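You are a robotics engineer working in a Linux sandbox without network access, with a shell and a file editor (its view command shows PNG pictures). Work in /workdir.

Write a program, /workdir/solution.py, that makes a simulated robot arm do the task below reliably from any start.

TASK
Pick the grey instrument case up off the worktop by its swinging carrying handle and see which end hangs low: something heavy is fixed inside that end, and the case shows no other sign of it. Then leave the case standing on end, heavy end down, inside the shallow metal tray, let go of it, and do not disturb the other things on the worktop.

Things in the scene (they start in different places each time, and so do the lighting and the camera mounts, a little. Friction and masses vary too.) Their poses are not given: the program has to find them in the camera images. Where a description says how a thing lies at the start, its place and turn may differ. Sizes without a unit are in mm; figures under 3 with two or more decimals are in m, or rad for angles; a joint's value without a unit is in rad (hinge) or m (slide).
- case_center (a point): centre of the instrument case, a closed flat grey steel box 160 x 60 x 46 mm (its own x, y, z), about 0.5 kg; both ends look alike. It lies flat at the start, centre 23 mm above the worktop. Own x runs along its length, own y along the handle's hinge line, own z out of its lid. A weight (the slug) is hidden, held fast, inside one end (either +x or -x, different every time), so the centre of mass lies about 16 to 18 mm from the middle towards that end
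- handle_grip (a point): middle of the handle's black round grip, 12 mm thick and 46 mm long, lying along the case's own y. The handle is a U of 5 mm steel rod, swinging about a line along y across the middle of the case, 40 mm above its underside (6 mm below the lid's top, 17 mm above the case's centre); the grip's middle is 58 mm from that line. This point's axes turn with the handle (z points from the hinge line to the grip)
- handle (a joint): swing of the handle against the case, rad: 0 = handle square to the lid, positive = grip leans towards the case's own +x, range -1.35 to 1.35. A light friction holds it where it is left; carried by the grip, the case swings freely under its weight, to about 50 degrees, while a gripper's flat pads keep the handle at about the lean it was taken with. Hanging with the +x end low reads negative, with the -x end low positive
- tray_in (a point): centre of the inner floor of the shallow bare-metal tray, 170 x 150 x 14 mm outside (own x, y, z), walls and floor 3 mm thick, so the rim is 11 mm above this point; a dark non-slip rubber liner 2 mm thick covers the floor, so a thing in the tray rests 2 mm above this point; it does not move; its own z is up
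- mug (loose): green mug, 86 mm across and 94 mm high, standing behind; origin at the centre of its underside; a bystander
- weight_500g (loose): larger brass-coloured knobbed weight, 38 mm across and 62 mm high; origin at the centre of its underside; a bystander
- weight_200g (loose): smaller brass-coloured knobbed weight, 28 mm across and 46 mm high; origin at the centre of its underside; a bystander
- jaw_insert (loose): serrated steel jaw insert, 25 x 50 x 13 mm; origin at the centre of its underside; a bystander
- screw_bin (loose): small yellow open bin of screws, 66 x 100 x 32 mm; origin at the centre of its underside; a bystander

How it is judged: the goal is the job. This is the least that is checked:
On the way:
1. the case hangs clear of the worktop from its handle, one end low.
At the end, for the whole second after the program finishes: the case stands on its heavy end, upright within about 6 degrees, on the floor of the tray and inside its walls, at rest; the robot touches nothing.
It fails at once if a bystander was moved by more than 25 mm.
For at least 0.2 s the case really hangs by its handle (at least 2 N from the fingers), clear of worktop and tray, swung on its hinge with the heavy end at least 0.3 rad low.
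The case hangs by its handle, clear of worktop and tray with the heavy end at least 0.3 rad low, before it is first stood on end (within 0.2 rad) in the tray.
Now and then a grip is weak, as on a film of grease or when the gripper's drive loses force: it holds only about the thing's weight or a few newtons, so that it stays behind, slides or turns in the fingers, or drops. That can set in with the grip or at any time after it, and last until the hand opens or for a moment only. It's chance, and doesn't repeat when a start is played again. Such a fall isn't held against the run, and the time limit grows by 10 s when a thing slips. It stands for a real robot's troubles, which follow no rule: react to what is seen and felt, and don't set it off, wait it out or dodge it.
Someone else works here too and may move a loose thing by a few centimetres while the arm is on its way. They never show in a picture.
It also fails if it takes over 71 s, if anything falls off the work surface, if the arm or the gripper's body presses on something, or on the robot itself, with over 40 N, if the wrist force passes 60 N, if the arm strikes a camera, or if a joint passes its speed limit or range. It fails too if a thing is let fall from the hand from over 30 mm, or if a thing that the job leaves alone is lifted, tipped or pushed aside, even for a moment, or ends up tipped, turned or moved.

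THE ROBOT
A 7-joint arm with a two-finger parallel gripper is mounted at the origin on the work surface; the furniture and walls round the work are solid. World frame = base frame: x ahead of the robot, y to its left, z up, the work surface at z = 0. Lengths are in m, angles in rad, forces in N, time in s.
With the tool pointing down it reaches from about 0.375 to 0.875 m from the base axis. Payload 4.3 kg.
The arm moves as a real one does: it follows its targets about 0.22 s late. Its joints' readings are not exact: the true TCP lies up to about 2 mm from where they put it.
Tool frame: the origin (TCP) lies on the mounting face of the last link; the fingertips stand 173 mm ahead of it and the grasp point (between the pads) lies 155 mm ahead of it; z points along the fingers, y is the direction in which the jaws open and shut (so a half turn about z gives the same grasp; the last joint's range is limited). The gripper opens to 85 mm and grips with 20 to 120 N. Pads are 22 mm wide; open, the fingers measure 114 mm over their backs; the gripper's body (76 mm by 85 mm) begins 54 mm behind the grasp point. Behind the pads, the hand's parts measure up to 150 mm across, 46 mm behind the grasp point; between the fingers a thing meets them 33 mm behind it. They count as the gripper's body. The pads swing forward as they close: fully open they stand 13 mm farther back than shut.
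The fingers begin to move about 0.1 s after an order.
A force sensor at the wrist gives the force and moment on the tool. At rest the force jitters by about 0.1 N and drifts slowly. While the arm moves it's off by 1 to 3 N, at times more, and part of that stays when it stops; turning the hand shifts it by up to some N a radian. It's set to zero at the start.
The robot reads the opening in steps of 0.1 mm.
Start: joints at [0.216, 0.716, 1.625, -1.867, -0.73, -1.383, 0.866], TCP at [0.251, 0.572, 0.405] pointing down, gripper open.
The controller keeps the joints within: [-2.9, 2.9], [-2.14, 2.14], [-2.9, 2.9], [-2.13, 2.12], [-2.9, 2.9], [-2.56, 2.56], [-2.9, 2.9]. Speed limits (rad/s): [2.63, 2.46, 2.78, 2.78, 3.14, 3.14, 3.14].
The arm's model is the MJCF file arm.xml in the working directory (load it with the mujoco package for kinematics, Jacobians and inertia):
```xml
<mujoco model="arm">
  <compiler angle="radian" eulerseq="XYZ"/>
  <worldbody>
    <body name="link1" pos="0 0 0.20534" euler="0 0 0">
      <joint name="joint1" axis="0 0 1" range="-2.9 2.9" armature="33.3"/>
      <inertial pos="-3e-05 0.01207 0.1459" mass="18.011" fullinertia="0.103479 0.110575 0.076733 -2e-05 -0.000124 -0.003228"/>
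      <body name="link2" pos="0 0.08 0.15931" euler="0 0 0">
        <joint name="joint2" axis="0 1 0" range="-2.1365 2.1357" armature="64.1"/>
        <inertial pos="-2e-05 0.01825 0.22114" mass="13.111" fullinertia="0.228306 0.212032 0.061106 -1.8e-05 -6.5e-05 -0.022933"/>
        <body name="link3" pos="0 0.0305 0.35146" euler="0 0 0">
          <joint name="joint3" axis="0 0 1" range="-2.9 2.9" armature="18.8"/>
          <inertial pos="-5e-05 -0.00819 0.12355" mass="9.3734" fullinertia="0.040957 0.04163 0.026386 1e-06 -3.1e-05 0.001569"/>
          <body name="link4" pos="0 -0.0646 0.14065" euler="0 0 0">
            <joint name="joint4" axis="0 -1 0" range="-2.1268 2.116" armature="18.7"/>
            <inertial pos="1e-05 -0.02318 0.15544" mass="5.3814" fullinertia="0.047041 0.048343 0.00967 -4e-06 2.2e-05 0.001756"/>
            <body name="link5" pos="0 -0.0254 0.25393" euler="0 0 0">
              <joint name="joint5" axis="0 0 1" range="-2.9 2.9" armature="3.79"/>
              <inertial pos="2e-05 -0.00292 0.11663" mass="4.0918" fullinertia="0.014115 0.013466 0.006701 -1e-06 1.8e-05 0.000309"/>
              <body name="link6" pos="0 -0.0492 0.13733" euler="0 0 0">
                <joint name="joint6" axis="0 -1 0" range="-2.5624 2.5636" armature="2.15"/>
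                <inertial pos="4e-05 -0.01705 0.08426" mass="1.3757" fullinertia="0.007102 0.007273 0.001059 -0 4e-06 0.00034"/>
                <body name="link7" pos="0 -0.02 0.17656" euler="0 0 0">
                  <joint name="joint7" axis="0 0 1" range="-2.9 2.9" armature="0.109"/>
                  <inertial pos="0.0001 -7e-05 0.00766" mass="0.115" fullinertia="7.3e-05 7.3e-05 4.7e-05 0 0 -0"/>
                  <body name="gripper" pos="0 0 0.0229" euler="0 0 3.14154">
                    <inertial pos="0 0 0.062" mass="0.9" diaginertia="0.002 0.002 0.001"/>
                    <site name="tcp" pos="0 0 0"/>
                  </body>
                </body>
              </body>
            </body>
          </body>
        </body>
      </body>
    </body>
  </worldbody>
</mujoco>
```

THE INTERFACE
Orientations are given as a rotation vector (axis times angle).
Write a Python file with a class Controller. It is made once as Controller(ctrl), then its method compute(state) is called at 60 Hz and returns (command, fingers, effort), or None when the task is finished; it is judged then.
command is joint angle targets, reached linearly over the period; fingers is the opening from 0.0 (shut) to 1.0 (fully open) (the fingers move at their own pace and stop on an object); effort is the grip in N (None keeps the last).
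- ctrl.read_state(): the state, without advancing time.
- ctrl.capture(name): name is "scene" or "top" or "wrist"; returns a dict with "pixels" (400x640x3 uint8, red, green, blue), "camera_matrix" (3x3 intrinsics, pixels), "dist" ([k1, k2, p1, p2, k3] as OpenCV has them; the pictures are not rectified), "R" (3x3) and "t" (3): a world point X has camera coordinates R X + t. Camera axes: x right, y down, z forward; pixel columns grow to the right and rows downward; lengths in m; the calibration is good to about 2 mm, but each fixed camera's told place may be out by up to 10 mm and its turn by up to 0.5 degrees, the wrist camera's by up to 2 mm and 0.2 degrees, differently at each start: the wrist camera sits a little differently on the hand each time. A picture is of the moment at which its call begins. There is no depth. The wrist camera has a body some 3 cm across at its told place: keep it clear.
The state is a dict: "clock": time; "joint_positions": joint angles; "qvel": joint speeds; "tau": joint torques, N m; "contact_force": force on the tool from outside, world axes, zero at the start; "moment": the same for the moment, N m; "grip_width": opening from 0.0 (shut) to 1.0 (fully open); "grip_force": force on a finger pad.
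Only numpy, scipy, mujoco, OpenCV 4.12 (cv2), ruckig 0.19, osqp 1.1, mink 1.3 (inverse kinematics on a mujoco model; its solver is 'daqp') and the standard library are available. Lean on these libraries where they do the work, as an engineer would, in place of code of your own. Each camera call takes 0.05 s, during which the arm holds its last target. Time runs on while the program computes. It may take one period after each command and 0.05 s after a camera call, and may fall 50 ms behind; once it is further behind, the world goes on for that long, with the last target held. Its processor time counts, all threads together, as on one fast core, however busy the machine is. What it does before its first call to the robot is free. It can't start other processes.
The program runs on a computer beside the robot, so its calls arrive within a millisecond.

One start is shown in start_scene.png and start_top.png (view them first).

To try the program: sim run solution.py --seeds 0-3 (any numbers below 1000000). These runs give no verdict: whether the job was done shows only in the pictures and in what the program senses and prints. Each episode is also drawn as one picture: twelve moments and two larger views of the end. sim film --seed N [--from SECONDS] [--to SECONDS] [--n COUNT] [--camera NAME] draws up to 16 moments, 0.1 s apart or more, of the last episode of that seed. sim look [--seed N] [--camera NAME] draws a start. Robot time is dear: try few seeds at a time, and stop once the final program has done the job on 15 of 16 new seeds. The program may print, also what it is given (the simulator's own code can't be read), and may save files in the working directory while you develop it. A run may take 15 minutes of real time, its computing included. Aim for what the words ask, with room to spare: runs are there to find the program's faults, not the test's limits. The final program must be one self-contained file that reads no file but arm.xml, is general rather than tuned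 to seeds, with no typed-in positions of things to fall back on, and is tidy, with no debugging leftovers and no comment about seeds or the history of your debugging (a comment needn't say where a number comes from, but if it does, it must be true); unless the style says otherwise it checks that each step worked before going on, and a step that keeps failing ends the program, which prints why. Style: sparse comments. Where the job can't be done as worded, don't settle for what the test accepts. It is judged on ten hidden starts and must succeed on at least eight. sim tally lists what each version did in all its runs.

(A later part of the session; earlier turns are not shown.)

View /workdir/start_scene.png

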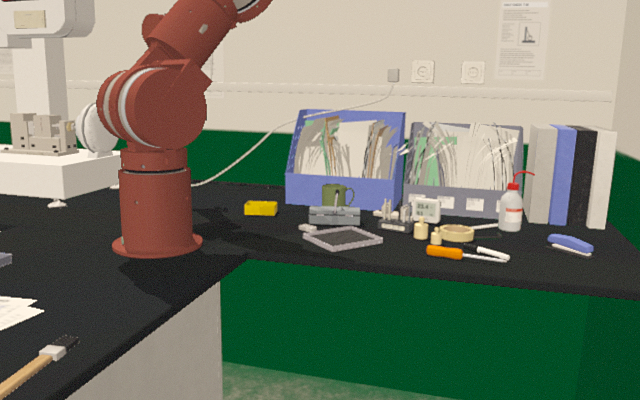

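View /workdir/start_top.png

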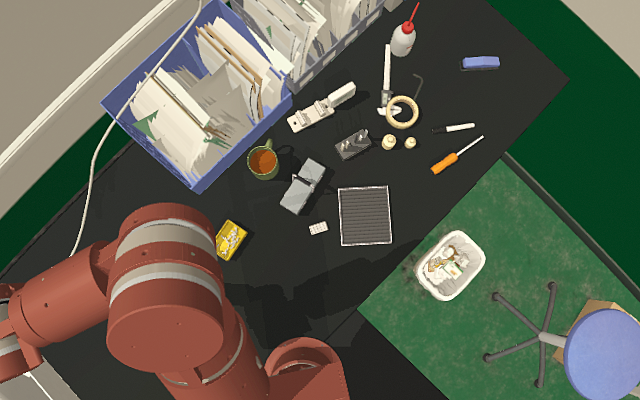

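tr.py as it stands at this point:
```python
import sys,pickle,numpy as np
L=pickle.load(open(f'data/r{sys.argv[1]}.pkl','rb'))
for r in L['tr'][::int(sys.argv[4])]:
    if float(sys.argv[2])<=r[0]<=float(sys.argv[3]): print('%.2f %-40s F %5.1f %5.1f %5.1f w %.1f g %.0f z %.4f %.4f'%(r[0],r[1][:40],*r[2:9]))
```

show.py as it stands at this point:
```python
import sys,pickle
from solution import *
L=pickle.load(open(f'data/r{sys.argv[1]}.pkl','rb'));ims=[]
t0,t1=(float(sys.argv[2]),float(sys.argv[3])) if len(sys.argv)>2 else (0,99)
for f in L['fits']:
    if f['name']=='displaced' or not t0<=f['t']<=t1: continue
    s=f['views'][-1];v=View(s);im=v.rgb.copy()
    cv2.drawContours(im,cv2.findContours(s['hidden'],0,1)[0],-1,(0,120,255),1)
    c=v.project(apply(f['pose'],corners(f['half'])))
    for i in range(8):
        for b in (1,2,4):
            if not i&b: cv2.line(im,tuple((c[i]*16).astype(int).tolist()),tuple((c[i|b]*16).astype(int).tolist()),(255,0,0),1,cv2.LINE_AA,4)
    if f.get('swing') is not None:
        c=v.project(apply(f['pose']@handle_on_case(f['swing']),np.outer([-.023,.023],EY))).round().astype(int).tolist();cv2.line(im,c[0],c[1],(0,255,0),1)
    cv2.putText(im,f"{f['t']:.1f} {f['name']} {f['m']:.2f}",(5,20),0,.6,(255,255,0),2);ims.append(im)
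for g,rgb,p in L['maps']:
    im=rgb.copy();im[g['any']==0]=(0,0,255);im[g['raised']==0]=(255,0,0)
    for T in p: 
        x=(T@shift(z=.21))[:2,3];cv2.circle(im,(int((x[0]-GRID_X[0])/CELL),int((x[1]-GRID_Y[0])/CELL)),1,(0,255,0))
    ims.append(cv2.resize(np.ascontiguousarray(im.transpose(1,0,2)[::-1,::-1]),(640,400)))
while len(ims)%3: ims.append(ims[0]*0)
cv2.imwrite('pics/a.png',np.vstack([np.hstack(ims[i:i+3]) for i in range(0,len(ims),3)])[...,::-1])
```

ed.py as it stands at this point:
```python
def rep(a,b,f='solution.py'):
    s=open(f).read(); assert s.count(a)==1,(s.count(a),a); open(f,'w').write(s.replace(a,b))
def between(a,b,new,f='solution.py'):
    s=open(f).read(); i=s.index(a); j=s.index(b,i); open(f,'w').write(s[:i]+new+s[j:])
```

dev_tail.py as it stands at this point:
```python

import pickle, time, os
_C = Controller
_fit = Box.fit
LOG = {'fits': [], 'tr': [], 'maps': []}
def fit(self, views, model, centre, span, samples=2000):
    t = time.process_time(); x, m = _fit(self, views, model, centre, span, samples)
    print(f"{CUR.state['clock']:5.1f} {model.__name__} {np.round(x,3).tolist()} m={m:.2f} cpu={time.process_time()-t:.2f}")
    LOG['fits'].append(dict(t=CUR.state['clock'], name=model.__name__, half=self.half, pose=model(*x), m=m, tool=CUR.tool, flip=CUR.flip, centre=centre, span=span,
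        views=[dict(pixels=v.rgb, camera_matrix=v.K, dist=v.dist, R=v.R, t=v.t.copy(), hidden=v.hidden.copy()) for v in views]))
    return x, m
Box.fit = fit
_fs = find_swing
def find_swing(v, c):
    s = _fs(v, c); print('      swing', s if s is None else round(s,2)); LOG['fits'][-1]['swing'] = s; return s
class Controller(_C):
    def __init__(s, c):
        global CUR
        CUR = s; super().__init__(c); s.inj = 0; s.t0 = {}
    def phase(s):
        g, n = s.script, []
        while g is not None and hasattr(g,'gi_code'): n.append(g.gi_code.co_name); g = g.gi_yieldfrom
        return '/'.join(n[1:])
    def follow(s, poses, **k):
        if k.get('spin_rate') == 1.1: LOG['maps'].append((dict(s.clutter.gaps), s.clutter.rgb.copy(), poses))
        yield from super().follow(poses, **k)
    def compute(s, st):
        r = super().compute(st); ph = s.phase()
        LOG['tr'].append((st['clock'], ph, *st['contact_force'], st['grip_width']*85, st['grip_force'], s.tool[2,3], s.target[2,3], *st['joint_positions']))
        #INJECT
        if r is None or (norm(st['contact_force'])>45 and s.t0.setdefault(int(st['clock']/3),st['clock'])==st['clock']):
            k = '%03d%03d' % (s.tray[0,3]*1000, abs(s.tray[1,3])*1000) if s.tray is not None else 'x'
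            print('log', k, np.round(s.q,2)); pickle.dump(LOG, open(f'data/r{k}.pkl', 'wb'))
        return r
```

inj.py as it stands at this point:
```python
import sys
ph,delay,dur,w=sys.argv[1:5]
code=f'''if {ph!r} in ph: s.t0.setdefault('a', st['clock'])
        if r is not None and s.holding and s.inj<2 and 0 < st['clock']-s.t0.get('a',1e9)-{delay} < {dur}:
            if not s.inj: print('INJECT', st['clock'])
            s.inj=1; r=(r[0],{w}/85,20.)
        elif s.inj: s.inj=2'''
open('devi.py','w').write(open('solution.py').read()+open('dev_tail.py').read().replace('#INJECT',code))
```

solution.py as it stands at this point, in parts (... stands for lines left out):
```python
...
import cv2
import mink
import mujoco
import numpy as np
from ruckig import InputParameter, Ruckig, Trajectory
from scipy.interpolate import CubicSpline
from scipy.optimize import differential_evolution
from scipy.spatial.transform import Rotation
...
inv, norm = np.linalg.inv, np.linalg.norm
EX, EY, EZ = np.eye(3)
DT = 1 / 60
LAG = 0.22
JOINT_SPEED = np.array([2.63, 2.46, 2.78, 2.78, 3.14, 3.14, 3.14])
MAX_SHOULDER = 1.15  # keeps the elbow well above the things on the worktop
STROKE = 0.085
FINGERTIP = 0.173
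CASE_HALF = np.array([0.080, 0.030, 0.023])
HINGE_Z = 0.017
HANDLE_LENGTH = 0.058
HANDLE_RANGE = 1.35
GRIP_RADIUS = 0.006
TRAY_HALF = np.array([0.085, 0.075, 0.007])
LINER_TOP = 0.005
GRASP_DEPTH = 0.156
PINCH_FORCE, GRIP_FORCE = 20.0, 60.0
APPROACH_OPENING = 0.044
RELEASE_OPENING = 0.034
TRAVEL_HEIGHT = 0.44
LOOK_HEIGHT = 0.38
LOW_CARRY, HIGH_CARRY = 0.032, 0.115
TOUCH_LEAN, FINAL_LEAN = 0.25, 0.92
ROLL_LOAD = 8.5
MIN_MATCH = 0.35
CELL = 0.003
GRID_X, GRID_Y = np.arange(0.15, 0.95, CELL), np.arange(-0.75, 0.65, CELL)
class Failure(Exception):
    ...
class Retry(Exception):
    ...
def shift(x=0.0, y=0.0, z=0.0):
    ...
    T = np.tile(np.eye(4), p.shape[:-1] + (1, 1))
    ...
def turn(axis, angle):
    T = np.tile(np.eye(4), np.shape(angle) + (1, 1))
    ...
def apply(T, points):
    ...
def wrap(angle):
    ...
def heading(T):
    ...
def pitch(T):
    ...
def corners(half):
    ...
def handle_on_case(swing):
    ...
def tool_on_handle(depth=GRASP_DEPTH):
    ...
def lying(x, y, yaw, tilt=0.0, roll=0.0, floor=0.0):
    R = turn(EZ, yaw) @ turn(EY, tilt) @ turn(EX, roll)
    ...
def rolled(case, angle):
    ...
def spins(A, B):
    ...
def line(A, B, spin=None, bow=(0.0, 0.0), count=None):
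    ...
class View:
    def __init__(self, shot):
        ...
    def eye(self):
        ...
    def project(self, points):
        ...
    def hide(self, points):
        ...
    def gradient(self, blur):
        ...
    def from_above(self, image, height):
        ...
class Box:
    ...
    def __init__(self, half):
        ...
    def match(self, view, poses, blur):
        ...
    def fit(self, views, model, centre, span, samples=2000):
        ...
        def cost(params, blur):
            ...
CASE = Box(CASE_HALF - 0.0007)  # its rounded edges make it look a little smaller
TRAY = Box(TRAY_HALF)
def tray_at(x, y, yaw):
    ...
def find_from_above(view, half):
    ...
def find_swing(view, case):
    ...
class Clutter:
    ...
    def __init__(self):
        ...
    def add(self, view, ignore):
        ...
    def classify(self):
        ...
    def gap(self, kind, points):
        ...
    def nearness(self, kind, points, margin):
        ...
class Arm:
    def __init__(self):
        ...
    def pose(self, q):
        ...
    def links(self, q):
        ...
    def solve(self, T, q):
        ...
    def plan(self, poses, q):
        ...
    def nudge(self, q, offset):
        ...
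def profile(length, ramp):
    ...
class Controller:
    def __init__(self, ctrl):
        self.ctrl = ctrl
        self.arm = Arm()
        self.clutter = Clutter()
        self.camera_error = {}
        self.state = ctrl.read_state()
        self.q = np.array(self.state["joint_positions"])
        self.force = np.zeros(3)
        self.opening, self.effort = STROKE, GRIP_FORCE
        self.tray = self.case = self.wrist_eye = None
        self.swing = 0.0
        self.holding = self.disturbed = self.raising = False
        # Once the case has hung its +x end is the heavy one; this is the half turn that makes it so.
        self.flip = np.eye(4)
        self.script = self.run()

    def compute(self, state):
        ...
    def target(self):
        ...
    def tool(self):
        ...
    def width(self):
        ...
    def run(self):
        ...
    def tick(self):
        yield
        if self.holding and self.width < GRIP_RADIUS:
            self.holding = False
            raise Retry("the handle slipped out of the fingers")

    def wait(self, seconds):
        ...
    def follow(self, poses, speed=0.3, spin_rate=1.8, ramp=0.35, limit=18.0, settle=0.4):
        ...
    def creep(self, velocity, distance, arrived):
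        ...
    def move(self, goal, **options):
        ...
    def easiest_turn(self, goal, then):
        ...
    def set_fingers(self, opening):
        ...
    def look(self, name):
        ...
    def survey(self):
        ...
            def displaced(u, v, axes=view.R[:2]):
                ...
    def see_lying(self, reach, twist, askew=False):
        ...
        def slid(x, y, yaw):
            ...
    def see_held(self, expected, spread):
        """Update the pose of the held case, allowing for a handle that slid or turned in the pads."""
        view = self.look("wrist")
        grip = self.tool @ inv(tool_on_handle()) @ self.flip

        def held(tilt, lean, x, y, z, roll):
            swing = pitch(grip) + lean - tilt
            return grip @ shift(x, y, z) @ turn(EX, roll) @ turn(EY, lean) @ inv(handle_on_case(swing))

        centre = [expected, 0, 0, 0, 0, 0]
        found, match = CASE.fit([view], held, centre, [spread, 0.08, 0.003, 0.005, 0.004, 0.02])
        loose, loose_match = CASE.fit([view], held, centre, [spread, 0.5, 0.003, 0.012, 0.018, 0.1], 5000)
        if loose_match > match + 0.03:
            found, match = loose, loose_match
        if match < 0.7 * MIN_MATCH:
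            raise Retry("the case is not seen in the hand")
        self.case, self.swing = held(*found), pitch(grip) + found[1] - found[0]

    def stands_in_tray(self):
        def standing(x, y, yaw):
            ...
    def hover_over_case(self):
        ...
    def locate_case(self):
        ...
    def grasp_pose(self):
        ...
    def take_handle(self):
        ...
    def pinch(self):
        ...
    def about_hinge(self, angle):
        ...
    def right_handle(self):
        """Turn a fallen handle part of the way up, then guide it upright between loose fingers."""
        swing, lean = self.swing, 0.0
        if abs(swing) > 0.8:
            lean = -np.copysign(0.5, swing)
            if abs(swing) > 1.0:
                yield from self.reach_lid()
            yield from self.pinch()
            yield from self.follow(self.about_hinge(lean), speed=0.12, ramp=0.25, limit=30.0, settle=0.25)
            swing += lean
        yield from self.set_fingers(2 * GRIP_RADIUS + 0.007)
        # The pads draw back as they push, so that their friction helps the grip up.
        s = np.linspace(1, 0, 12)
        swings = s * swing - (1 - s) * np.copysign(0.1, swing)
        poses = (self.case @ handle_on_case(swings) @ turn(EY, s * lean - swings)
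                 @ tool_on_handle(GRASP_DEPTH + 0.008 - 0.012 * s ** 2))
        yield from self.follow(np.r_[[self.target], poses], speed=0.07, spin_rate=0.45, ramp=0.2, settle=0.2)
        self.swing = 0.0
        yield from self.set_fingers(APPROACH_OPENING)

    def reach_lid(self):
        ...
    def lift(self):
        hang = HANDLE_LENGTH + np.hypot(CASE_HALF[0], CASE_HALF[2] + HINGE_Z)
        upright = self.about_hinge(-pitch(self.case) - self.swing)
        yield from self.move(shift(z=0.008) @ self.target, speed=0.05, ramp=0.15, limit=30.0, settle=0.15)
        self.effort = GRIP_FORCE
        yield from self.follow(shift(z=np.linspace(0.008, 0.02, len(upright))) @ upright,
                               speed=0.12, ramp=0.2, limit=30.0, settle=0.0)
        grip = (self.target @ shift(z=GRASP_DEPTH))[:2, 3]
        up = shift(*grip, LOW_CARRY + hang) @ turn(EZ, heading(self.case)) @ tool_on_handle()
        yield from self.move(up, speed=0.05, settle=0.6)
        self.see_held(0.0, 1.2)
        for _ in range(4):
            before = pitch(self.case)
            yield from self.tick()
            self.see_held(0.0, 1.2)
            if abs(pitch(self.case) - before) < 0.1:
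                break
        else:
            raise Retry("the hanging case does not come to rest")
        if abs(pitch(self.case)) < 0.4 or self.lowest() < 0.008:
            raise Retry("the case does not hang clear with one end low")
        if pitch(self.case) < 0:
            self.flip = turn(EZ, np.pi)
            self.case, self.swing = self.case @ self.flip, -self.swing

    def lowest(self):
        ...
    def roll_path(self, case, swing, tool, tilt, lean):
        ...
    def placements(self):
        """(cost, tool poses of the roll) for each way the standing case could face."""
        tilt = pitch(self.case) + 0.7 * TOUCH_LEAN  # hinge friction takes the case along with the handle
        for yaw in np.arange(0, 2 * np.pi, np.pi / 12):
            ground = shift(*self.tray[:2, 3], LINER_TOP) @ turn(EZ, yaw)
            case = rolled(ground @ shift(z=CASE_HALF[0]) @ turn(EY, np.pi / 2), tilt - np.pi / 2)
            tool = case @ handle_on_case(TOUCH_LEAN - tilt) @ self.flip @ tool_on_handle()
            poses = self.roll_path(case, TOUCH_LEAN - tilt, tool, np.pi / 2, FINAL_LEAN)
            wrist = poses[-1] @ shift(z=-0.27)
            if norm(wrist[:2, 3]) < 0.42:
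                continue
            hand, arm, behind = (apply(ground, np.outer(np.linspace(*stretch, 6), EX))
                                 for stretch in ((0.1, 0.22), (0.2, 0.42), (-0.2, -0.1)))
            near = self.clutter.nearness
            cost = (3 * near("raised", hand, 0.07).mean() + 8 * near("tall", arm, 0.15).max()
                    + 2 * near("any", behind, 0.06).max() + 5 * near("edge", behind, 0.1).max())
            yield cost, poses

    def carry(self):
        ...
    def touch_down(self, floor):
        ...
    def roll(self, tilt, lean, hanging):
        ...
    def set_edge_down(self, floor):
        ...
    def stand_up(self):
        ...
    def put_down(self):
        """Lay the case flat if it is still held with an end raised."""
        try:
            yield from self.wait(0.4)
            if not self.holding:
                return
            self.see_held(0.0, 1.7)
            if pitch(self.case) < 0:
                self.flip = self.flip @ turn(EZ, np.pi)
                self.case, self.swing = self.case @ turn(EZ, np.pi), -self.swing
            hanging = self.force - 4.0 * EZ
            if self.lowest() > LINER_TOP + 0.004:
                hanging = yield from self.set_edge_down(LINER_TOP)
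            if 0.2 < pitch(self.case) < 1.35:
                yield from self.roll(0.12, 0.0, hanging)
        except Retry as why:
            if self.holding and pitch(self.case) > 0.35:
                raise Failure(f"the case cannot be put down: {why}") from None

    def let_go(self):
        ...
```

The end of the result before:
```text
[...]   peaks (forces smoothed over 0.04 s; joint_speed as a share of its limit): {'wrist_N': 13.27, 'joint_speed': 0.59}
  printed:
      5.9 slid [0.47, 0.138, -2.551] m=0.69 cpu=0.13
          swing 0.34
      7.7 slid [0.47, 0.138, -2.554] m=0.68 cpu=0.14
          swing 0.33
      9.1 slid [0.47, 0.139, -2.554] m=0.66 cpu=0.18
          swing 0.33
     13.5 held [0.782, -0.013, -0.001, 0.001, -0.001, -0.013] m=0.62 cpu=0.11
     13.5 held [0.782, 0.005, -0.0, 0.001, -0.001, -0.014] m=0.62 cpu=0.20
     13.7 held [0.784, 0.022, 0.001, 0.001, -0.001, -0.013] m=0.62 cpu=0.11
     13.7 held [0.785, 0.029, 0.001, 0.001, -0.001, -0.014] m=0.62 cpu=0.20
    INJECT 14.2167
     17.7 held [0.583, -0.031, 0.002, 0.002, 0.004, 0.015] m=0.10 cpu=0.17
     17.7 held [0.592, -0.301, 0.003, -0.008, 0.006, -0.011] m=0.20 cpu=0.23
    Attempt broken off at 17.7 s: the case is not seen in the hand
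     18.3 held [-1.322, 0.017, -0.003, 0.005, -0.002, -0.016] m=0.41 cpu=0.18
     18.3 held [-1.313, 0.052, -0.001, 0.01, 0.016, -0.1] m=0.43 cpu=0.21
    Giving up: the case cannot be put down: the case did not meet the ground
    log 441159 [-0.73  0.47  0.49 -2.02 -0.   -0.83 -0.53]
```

```bash
cd /workdir; python tr.py 441159 14 18 10; python show.py 441159 17 50
```

View /workdir/pics/a.png

```text
14.18 carry/follow/follow/tick                 F  -4.8  -1.5  -6.2 w 9.8 g 59 z 0.3355 0.3355
14.35 carry/follow/follow/tick                 F  -4.6  -1.0  -6.1 w 11.6 g 7 z 0.3354 0.3354
14.52 carry/follow/follow/tick                 F  -4.8  -1.0  -0.6 w 11.7 g 0 z 0.3351 0.3351
14.68 carry/follow/follow/tick                 F  -4.7  -1.3  -0.1 w 11.7 g 0 z 0.3350 0.3347
14.85 carry/follow/follow/tick                 F  -4.1  -1.5   0.8 w 11.7 g 0 z 0.3350 0.3341
15.02 carry/follow/follow/tick                 F  -3.3  -0.8   0.1 w 11.7 g 0 z 0.3351 0.3335
15.18 carry/follow/follow/tick                 F  -4.2  -1.6   0.0 w 11.7 g 0 z 0.3354 0.3329
15.35 carry/follow/follow/tick                 F  -4.4  -1.9  -0.9 w 11.7 g 0 z 0.3358 0.3323
15.52 carry/follow/follow/tick                 F  -4.7  -1.4  -0.9 w 11.7 g 0 z 0.3346 0.3316
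15.68 carry/follow/follow/tick                 F  -3.8  -1.6  -0.1 w 11.7 g 0 z 0.3336 0.3310
15.85 carry/follow/follow/tick                 F  -3.6  -2.5   0.2 w 11.7 g 0 z 0.3317 0.3304
16.02 carry/follow/follow/tick                 F  -3.3  -1.7  -0.6 w 11.7 g 0 z 0.3306 0.3298
16.18 carry/follow/follow/tick                 F  -3.3  -1.9  -0.8 w 11.7 g 0 z 0.3298 0.3292
16.35 carry/follow/follow/tick                 F  -2.5  -2.2  -1.1 w 11.7 g 0 z 0.3290 0.3286
16.52 carry/follow/follow/tick                 F  -2.1  -2.0  -0.5 w 11.7 g 0 z 0.3296 0.3282
16.68 carry/follow/follow/tick                 F  -1.7  -2.2  -1.3 w 11.7 g 0 z 0.3288 0.3279
16.85 carry/follow/follow/tick                 F  -1.6  -2.3  -0.8 w 11.7 g 0 z 0.3282 0.3278
17.02 carry/follow/follow/tick                 F  -1.6  -2.3  -1.0 w 11.7 g 0 z 0.3282 0.3278
17.18 carry/follow/follow/tick                 F  -1.7  -2.1  -0.8 w 11.7 g 0 z 0.3278 0.3278
17.35 carry/follow/follow/tick                 F  -1.9  -2.3  -1.1 w 11.7 g 0 z 0.3279 0.3278
17.52 stand_up/wait/tick                       F  -1.7  -2.1  -0.7 w 11.7 g 0 z 0.3281 0.3278
17.68 stand_up/wait/tick                       F  -1.7  -2.1  -0.6 w 11.7 g 0 z 0.3278 0.3278
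```

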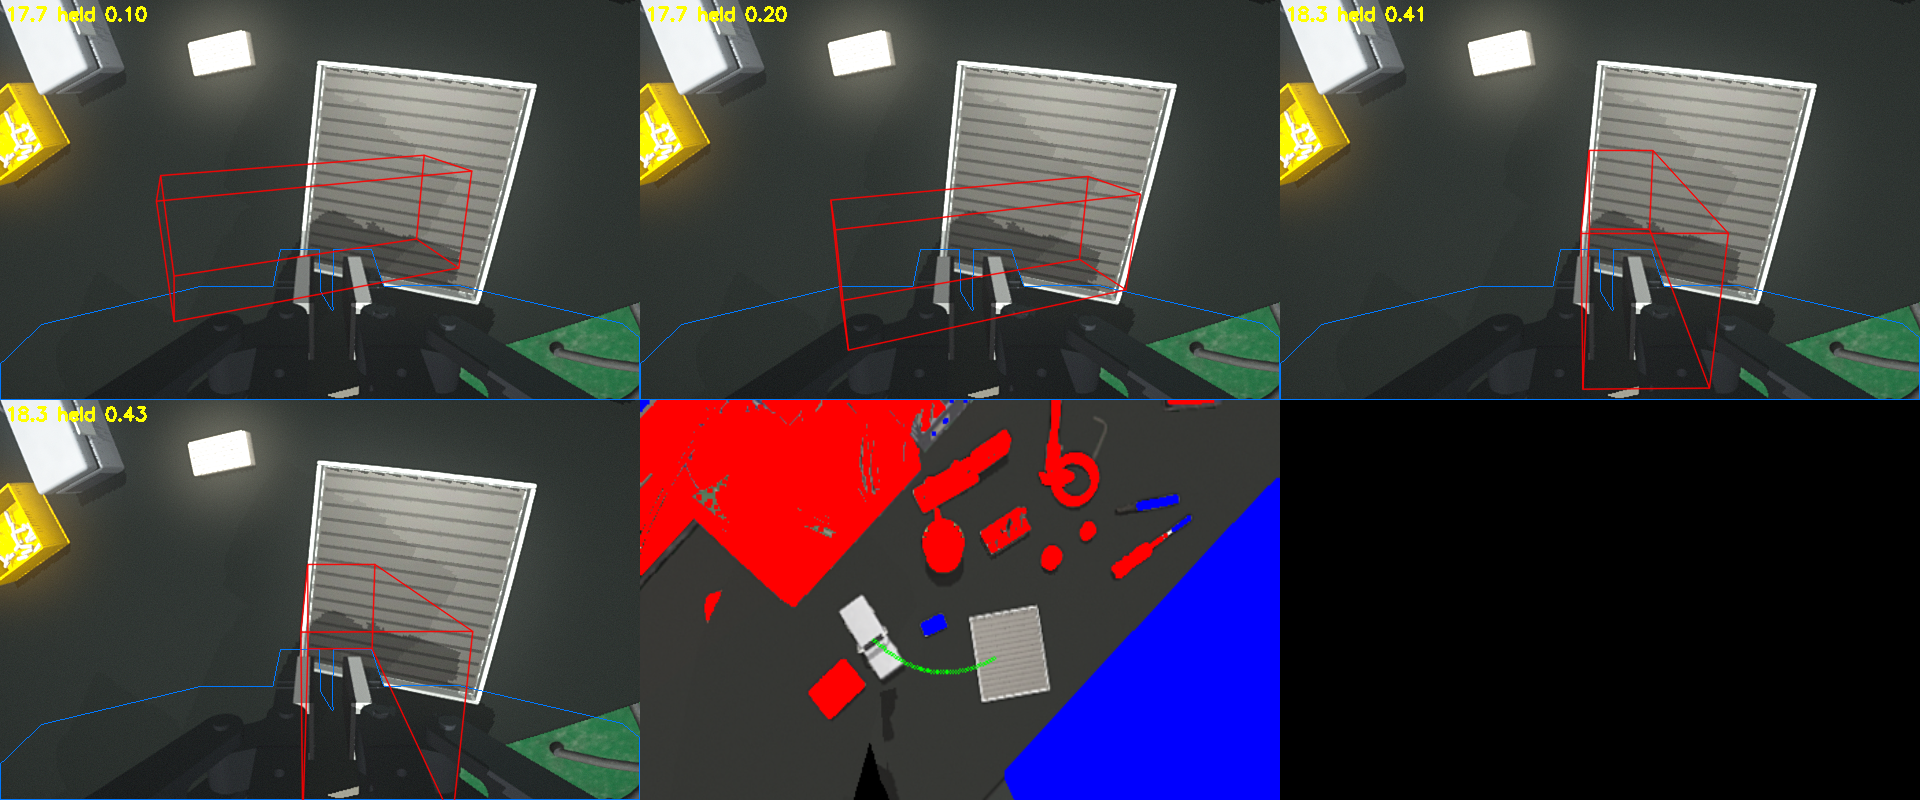

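```bash
cd /workdir; python - <<'E'
from ed import *
rep('''        if self.holding and self.width < GRIP_RADIUS:
''','''        if self.state["grip_force"] > 0.3:
            self.last_squeeze = self.state["clock"]
        if self.holding and (self.width < GRIP_RADIUS or self.state["clock"] - self.last_squeeze > 0.3):
''')
rep("        self.swing = 0.0\n        self.holding = self.dis","        self.swing = self.last_squeeze = 0.0\n        self.holding = self.dis")
rep('''"""Update the pose of the held case, allowing for a handle that slid or turned in the pads."""''','''"""Update the pose of the held case; returns how far the grip has slid towards the fingertips."""''')
rep('''pitch(grip) + found[1] - found[0]
''','''pitch(grip) + found[1] - found[0]
        return -found[4]
''')
rep('''            self.see_held(0.0, 1.2)
''','''            slid = self.see_held(0.0, 1.1)
''')
rep("self.see_held(0.0, 1.2)","self.see_held(0.0, 1.1)")
rep('''        if pitch(self.case) < 0:
            self.flip = turn(EZ, np.pi)
            self.case, self.swing = self.case @ self.flip, -self.swing
''','''        self.point_x_down()
        if slid > 0.009 or self.state["grip_force"] < 0.25 * GRIP_FORCE:
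            raise Retry("the grip is too weak for carrying")

    def point_x_down(self):
        """Relabel the ends of the case so that +x is the low one."""
        if pitch(self.case) < 0:
            half_turn = turn(EZ, np.pi)
            self.flip, self.case, self.swing = self.flip @ half_turn, self.case @ half_turn, -self.swing
''')
between("            self.see_held(0.0, 1.7)","            hanging = self.force - 4","""            tilt = pitch(self.case)
            self.see_held(tilt, 0.5 if abs(tilt) > 0.4 else 1.0)
            self.point_x_down()
""")
rep("yield from self.roll(0.12, 0.0, hanging)","over_rim = norm(self.case[:2, 3] - self.tray[:2, 3]) < 0.17\n                yield from self.roll(0.26 if over_rim else 0.11, 0.0, hanging)")
rep("        # Once the case has hung its +x end is the heavy one; this is the half turn that makes it so.\n","")
rep("LOG['tr'].append","""if s.holding and s.effort>50 and st['grip_force']<15 and not s.t0.get('w'): s.t0['w']=1; print('WEAK',st['clock'],ph,st['grip_force'])
        LOG['tr'].append""",'dev_tail.py')
E
f(){ grep -v -E 'displaced|tray_at|drawn|^1 run'; }
cat solution.py dev_tail.py > dev.py; sed 's/if slid > 0.009 or/if self.state["clock"]<16 or/' dev.py > devi.py; sim run devi.py --seeds 9|f; sim run dev.py --seeds 10-17 > o.txt; grep -E 'seed.*(ran|stop)|peaks|Attempt|Giving|stand|WEAK|log|None' o.txt
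```

```text
seed 9: ran (46.33 s, 2.2 s of it while the program computed)
  peaks (forces smoothed over 0.04 s; joint_speed as a share of its limit): {'wrist_N': 13.07, 'joint_speed': 0.59}
  printed:
      5.8 slid [0.47, 0.138, -2.552] m=0.69 cpu=0.14
          swing 0.34
      7.7 slid [0.47, 0.138, -2.554] m=0.68 cpu=0.23
          swing 0.33
      9.1 slid [0.47, 0.139, -2.553] m=0.66 cpu=0.17
          swing 0.33
     13.5 held [0.78, -0.039, -0.003, 0.001, -0.0, -0.013] m=0.62 cpu=0.17
     13.5 held [0.782, -0.025, -0.002, 0.001, -0.0, -0.012] m=0.62 cpu=0.29
     13.7 held [0.78, -0.028, -0.002, 0.001, -0.001, -0.012] m=0.62 cpu=0.20
     13.7 held [0.781, 0.037, 0.002, 0.001, -0.001, -0.013] m=0.62 cpu=0.35
    Attempt broken off at 13.7 s: the grip is too weak for carrying
     14.4 held [0.781, -0.002, -0.001, 0.001, -0.001, -0.013] m=0.62 cpu=0.16
     14.4 held [0.784, -0.009, -0.001, 0.001, -0.001, -0.012] m=0.62 cpu=0.28
     25.3 slid [0.511, 0.166, -2.551] m=0.69 cpu=0.17
          swing 0.04
     26.6 slid [0.511, 0.166, -2.552] m=0.68 cpu=0.17
          swing 0.04
     28.0 slid [0.511, 0.166, -2.553] m=0.66 cpu=0.14
          swing 0.04
     31.9 held [0.758, -0.009, -0.001, 0.001, -0.0, -0.009] m=0.61 cpu=0.14
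     31.9 held [0.758, 0.034, 0.002, 0.001, -0.0, -0.01] m=0.61 cpu=0.21
     32.0 held [0.757, -0.025, -0.002, 0.001, -0.0, -0.009] m=0.60 cpu=0.18
     32.0 held [0.758, 0.009, 0.0, 0.001, -0.0, -0.008] m=0.60 cpu=0.30
     36.3 held [0.951, -0.044, -0.001, 0.002, 0.002, -0.014] m=0.53 cpu=0.22
     36.3 held [0.95, -0.042, -0.001, 0.002, 0.002, -0.015] m=0.53 cpu=0.34
     42.8 held [1.545, -0.022, 0.001, 0.002, 0.002, -0.0] m=0.56 cpu=0.12
     42.8 held [1.545, -0.017, 0.002, 0.002, 0.002, -0.001] m=0.56 cpu=0.20
     44.9 standing [0.441, -0.163, -1.296] m=0.48 cpu=0.12
    The case stands on its heavy end in the tray.
    log 441159 [-1.11  1.    0.76 -1.21  0.05 -1.75 -0.68]
seed 10: ran (26.5 s, 1.93 s of it while the program computed)
  peaks (forces smoothed over 0.04 s; joint_speed as a share of its limit): {'wrist_N': 17.75, 'joint_speed': 0.59}
     24.9 standing [0.518, -0.26, -1.84] m=0.55 cpu=0.11
    The case stands on its heavy end in the tray.
    log 521257 [-1.39  1.    0.87 -1.26  0.13 -1.53 -0.41]
seed 11: ran (31.82 s, 2.35 s of it while the program computed)
  peaks (forces smoothed over 0.04 s; joint_speed as a share of its limit): {'wrist_N': 13.89, 'joint_speed': 0.6}
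     30.5 standing [0.403, -0.132, -1.308] m=0.64 cpu=0.09
    The case stands on its heavy end in the tray.
    log 403129 [-1.13  0.92  0.7  -1.39  0.11 -1.65 -0.74]
seed 12: ran (28.5 s, 2.07 s of it while the program computed)
  peaks (forces smoothed over 0.04 s; joint_speed as a share of its limit): {'wrist_N': 13.75, 'joint_speed': 0.59}
     27.1 standing [0.526, -0.217, -1.552] m=0.43 cpu=0.17
    The case stands on its heavy end in the tray.
    log 526208 [-1.18  1.09  0.84 -1.02  0.05 -1.76 -0.51]
seed 13: ran (27.62 s, 2.21 s of it while the program computed)
  peaks (forces smoothed over 0.04 s; joint_speed as a share of its limit): {'wrist_N': 14.4, 'joint_speed': 0.59}
     26.2 standing [0.443, -0.187, -1.835] m=0.42 cpu=0.13
    The case stands on its heavy end in the tray.
    log 441186 [-1.37  0.84  0.64 -1.55  0.31 -1.4   2.48]
seed 14: ran (28.13 s, 2.17 s of it while the program computed)
  peaks (forces smoothed over 0.04 s; joint_speed as a share of its limit): {'wrist_N': 17.42, 'joint_speed': 0.59}
     26.5 standing [0.489, -0.202, -1.86] m=0.53 cpu=0.22
    The case stands on its heavy end in the tray.
    log 490200 [-1.35  0.89  0.72 -1.45  0.27 -1.42 -0.55]
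seed 15: ran (26.02 s, 1.72 s of it while the program computed)
  peaks (forces smoothed over 0.04 s; joint_speed as a share of its limit): {'wrist_N': 15.86, 'joint_speed': 0.6}
     24.6 standing [0.459, -0.25, -1.581] m=0.43 cpu=0.16
    The case stands on its heavy end in the tray.
    log 460248 [-1.31  1.04  0.86 -1.15  0.04 -1.74 -0.54]
seed 16: ran (27.23 s, 1.98 s of it while the program computed)
  peaks (forces smoothed over 0.04 s; joint_speed as a share of its limit): {'wrist_N': 12.72, 'joint_speed': 0.6}
     25.9 standing [0.408, -0.135, -1.574] m=0.44 cpu=0.10
    The case stands on its heavy end in the tray.
    log 408137 [-1.26  0.85  0.65 -1.54  0.23 -1.48 -0.72]
seed 17: ran (28.72 s, 2.31 s of it while the program computed)
  peaks (forces smoothed over 0.04 s; joint_speed as a share of its limit): {'wrist_N': 15.26, 'joint_speed': 0.6}
     27.3 standing [0.465, -0.246, -2.095] m=0.50 cpu=0.14
    The case stands on its heavy end in the tray.
    log 467244 [-1.6   0.82  0.8  -1.65  0.31 -1.24 -0.49]
```

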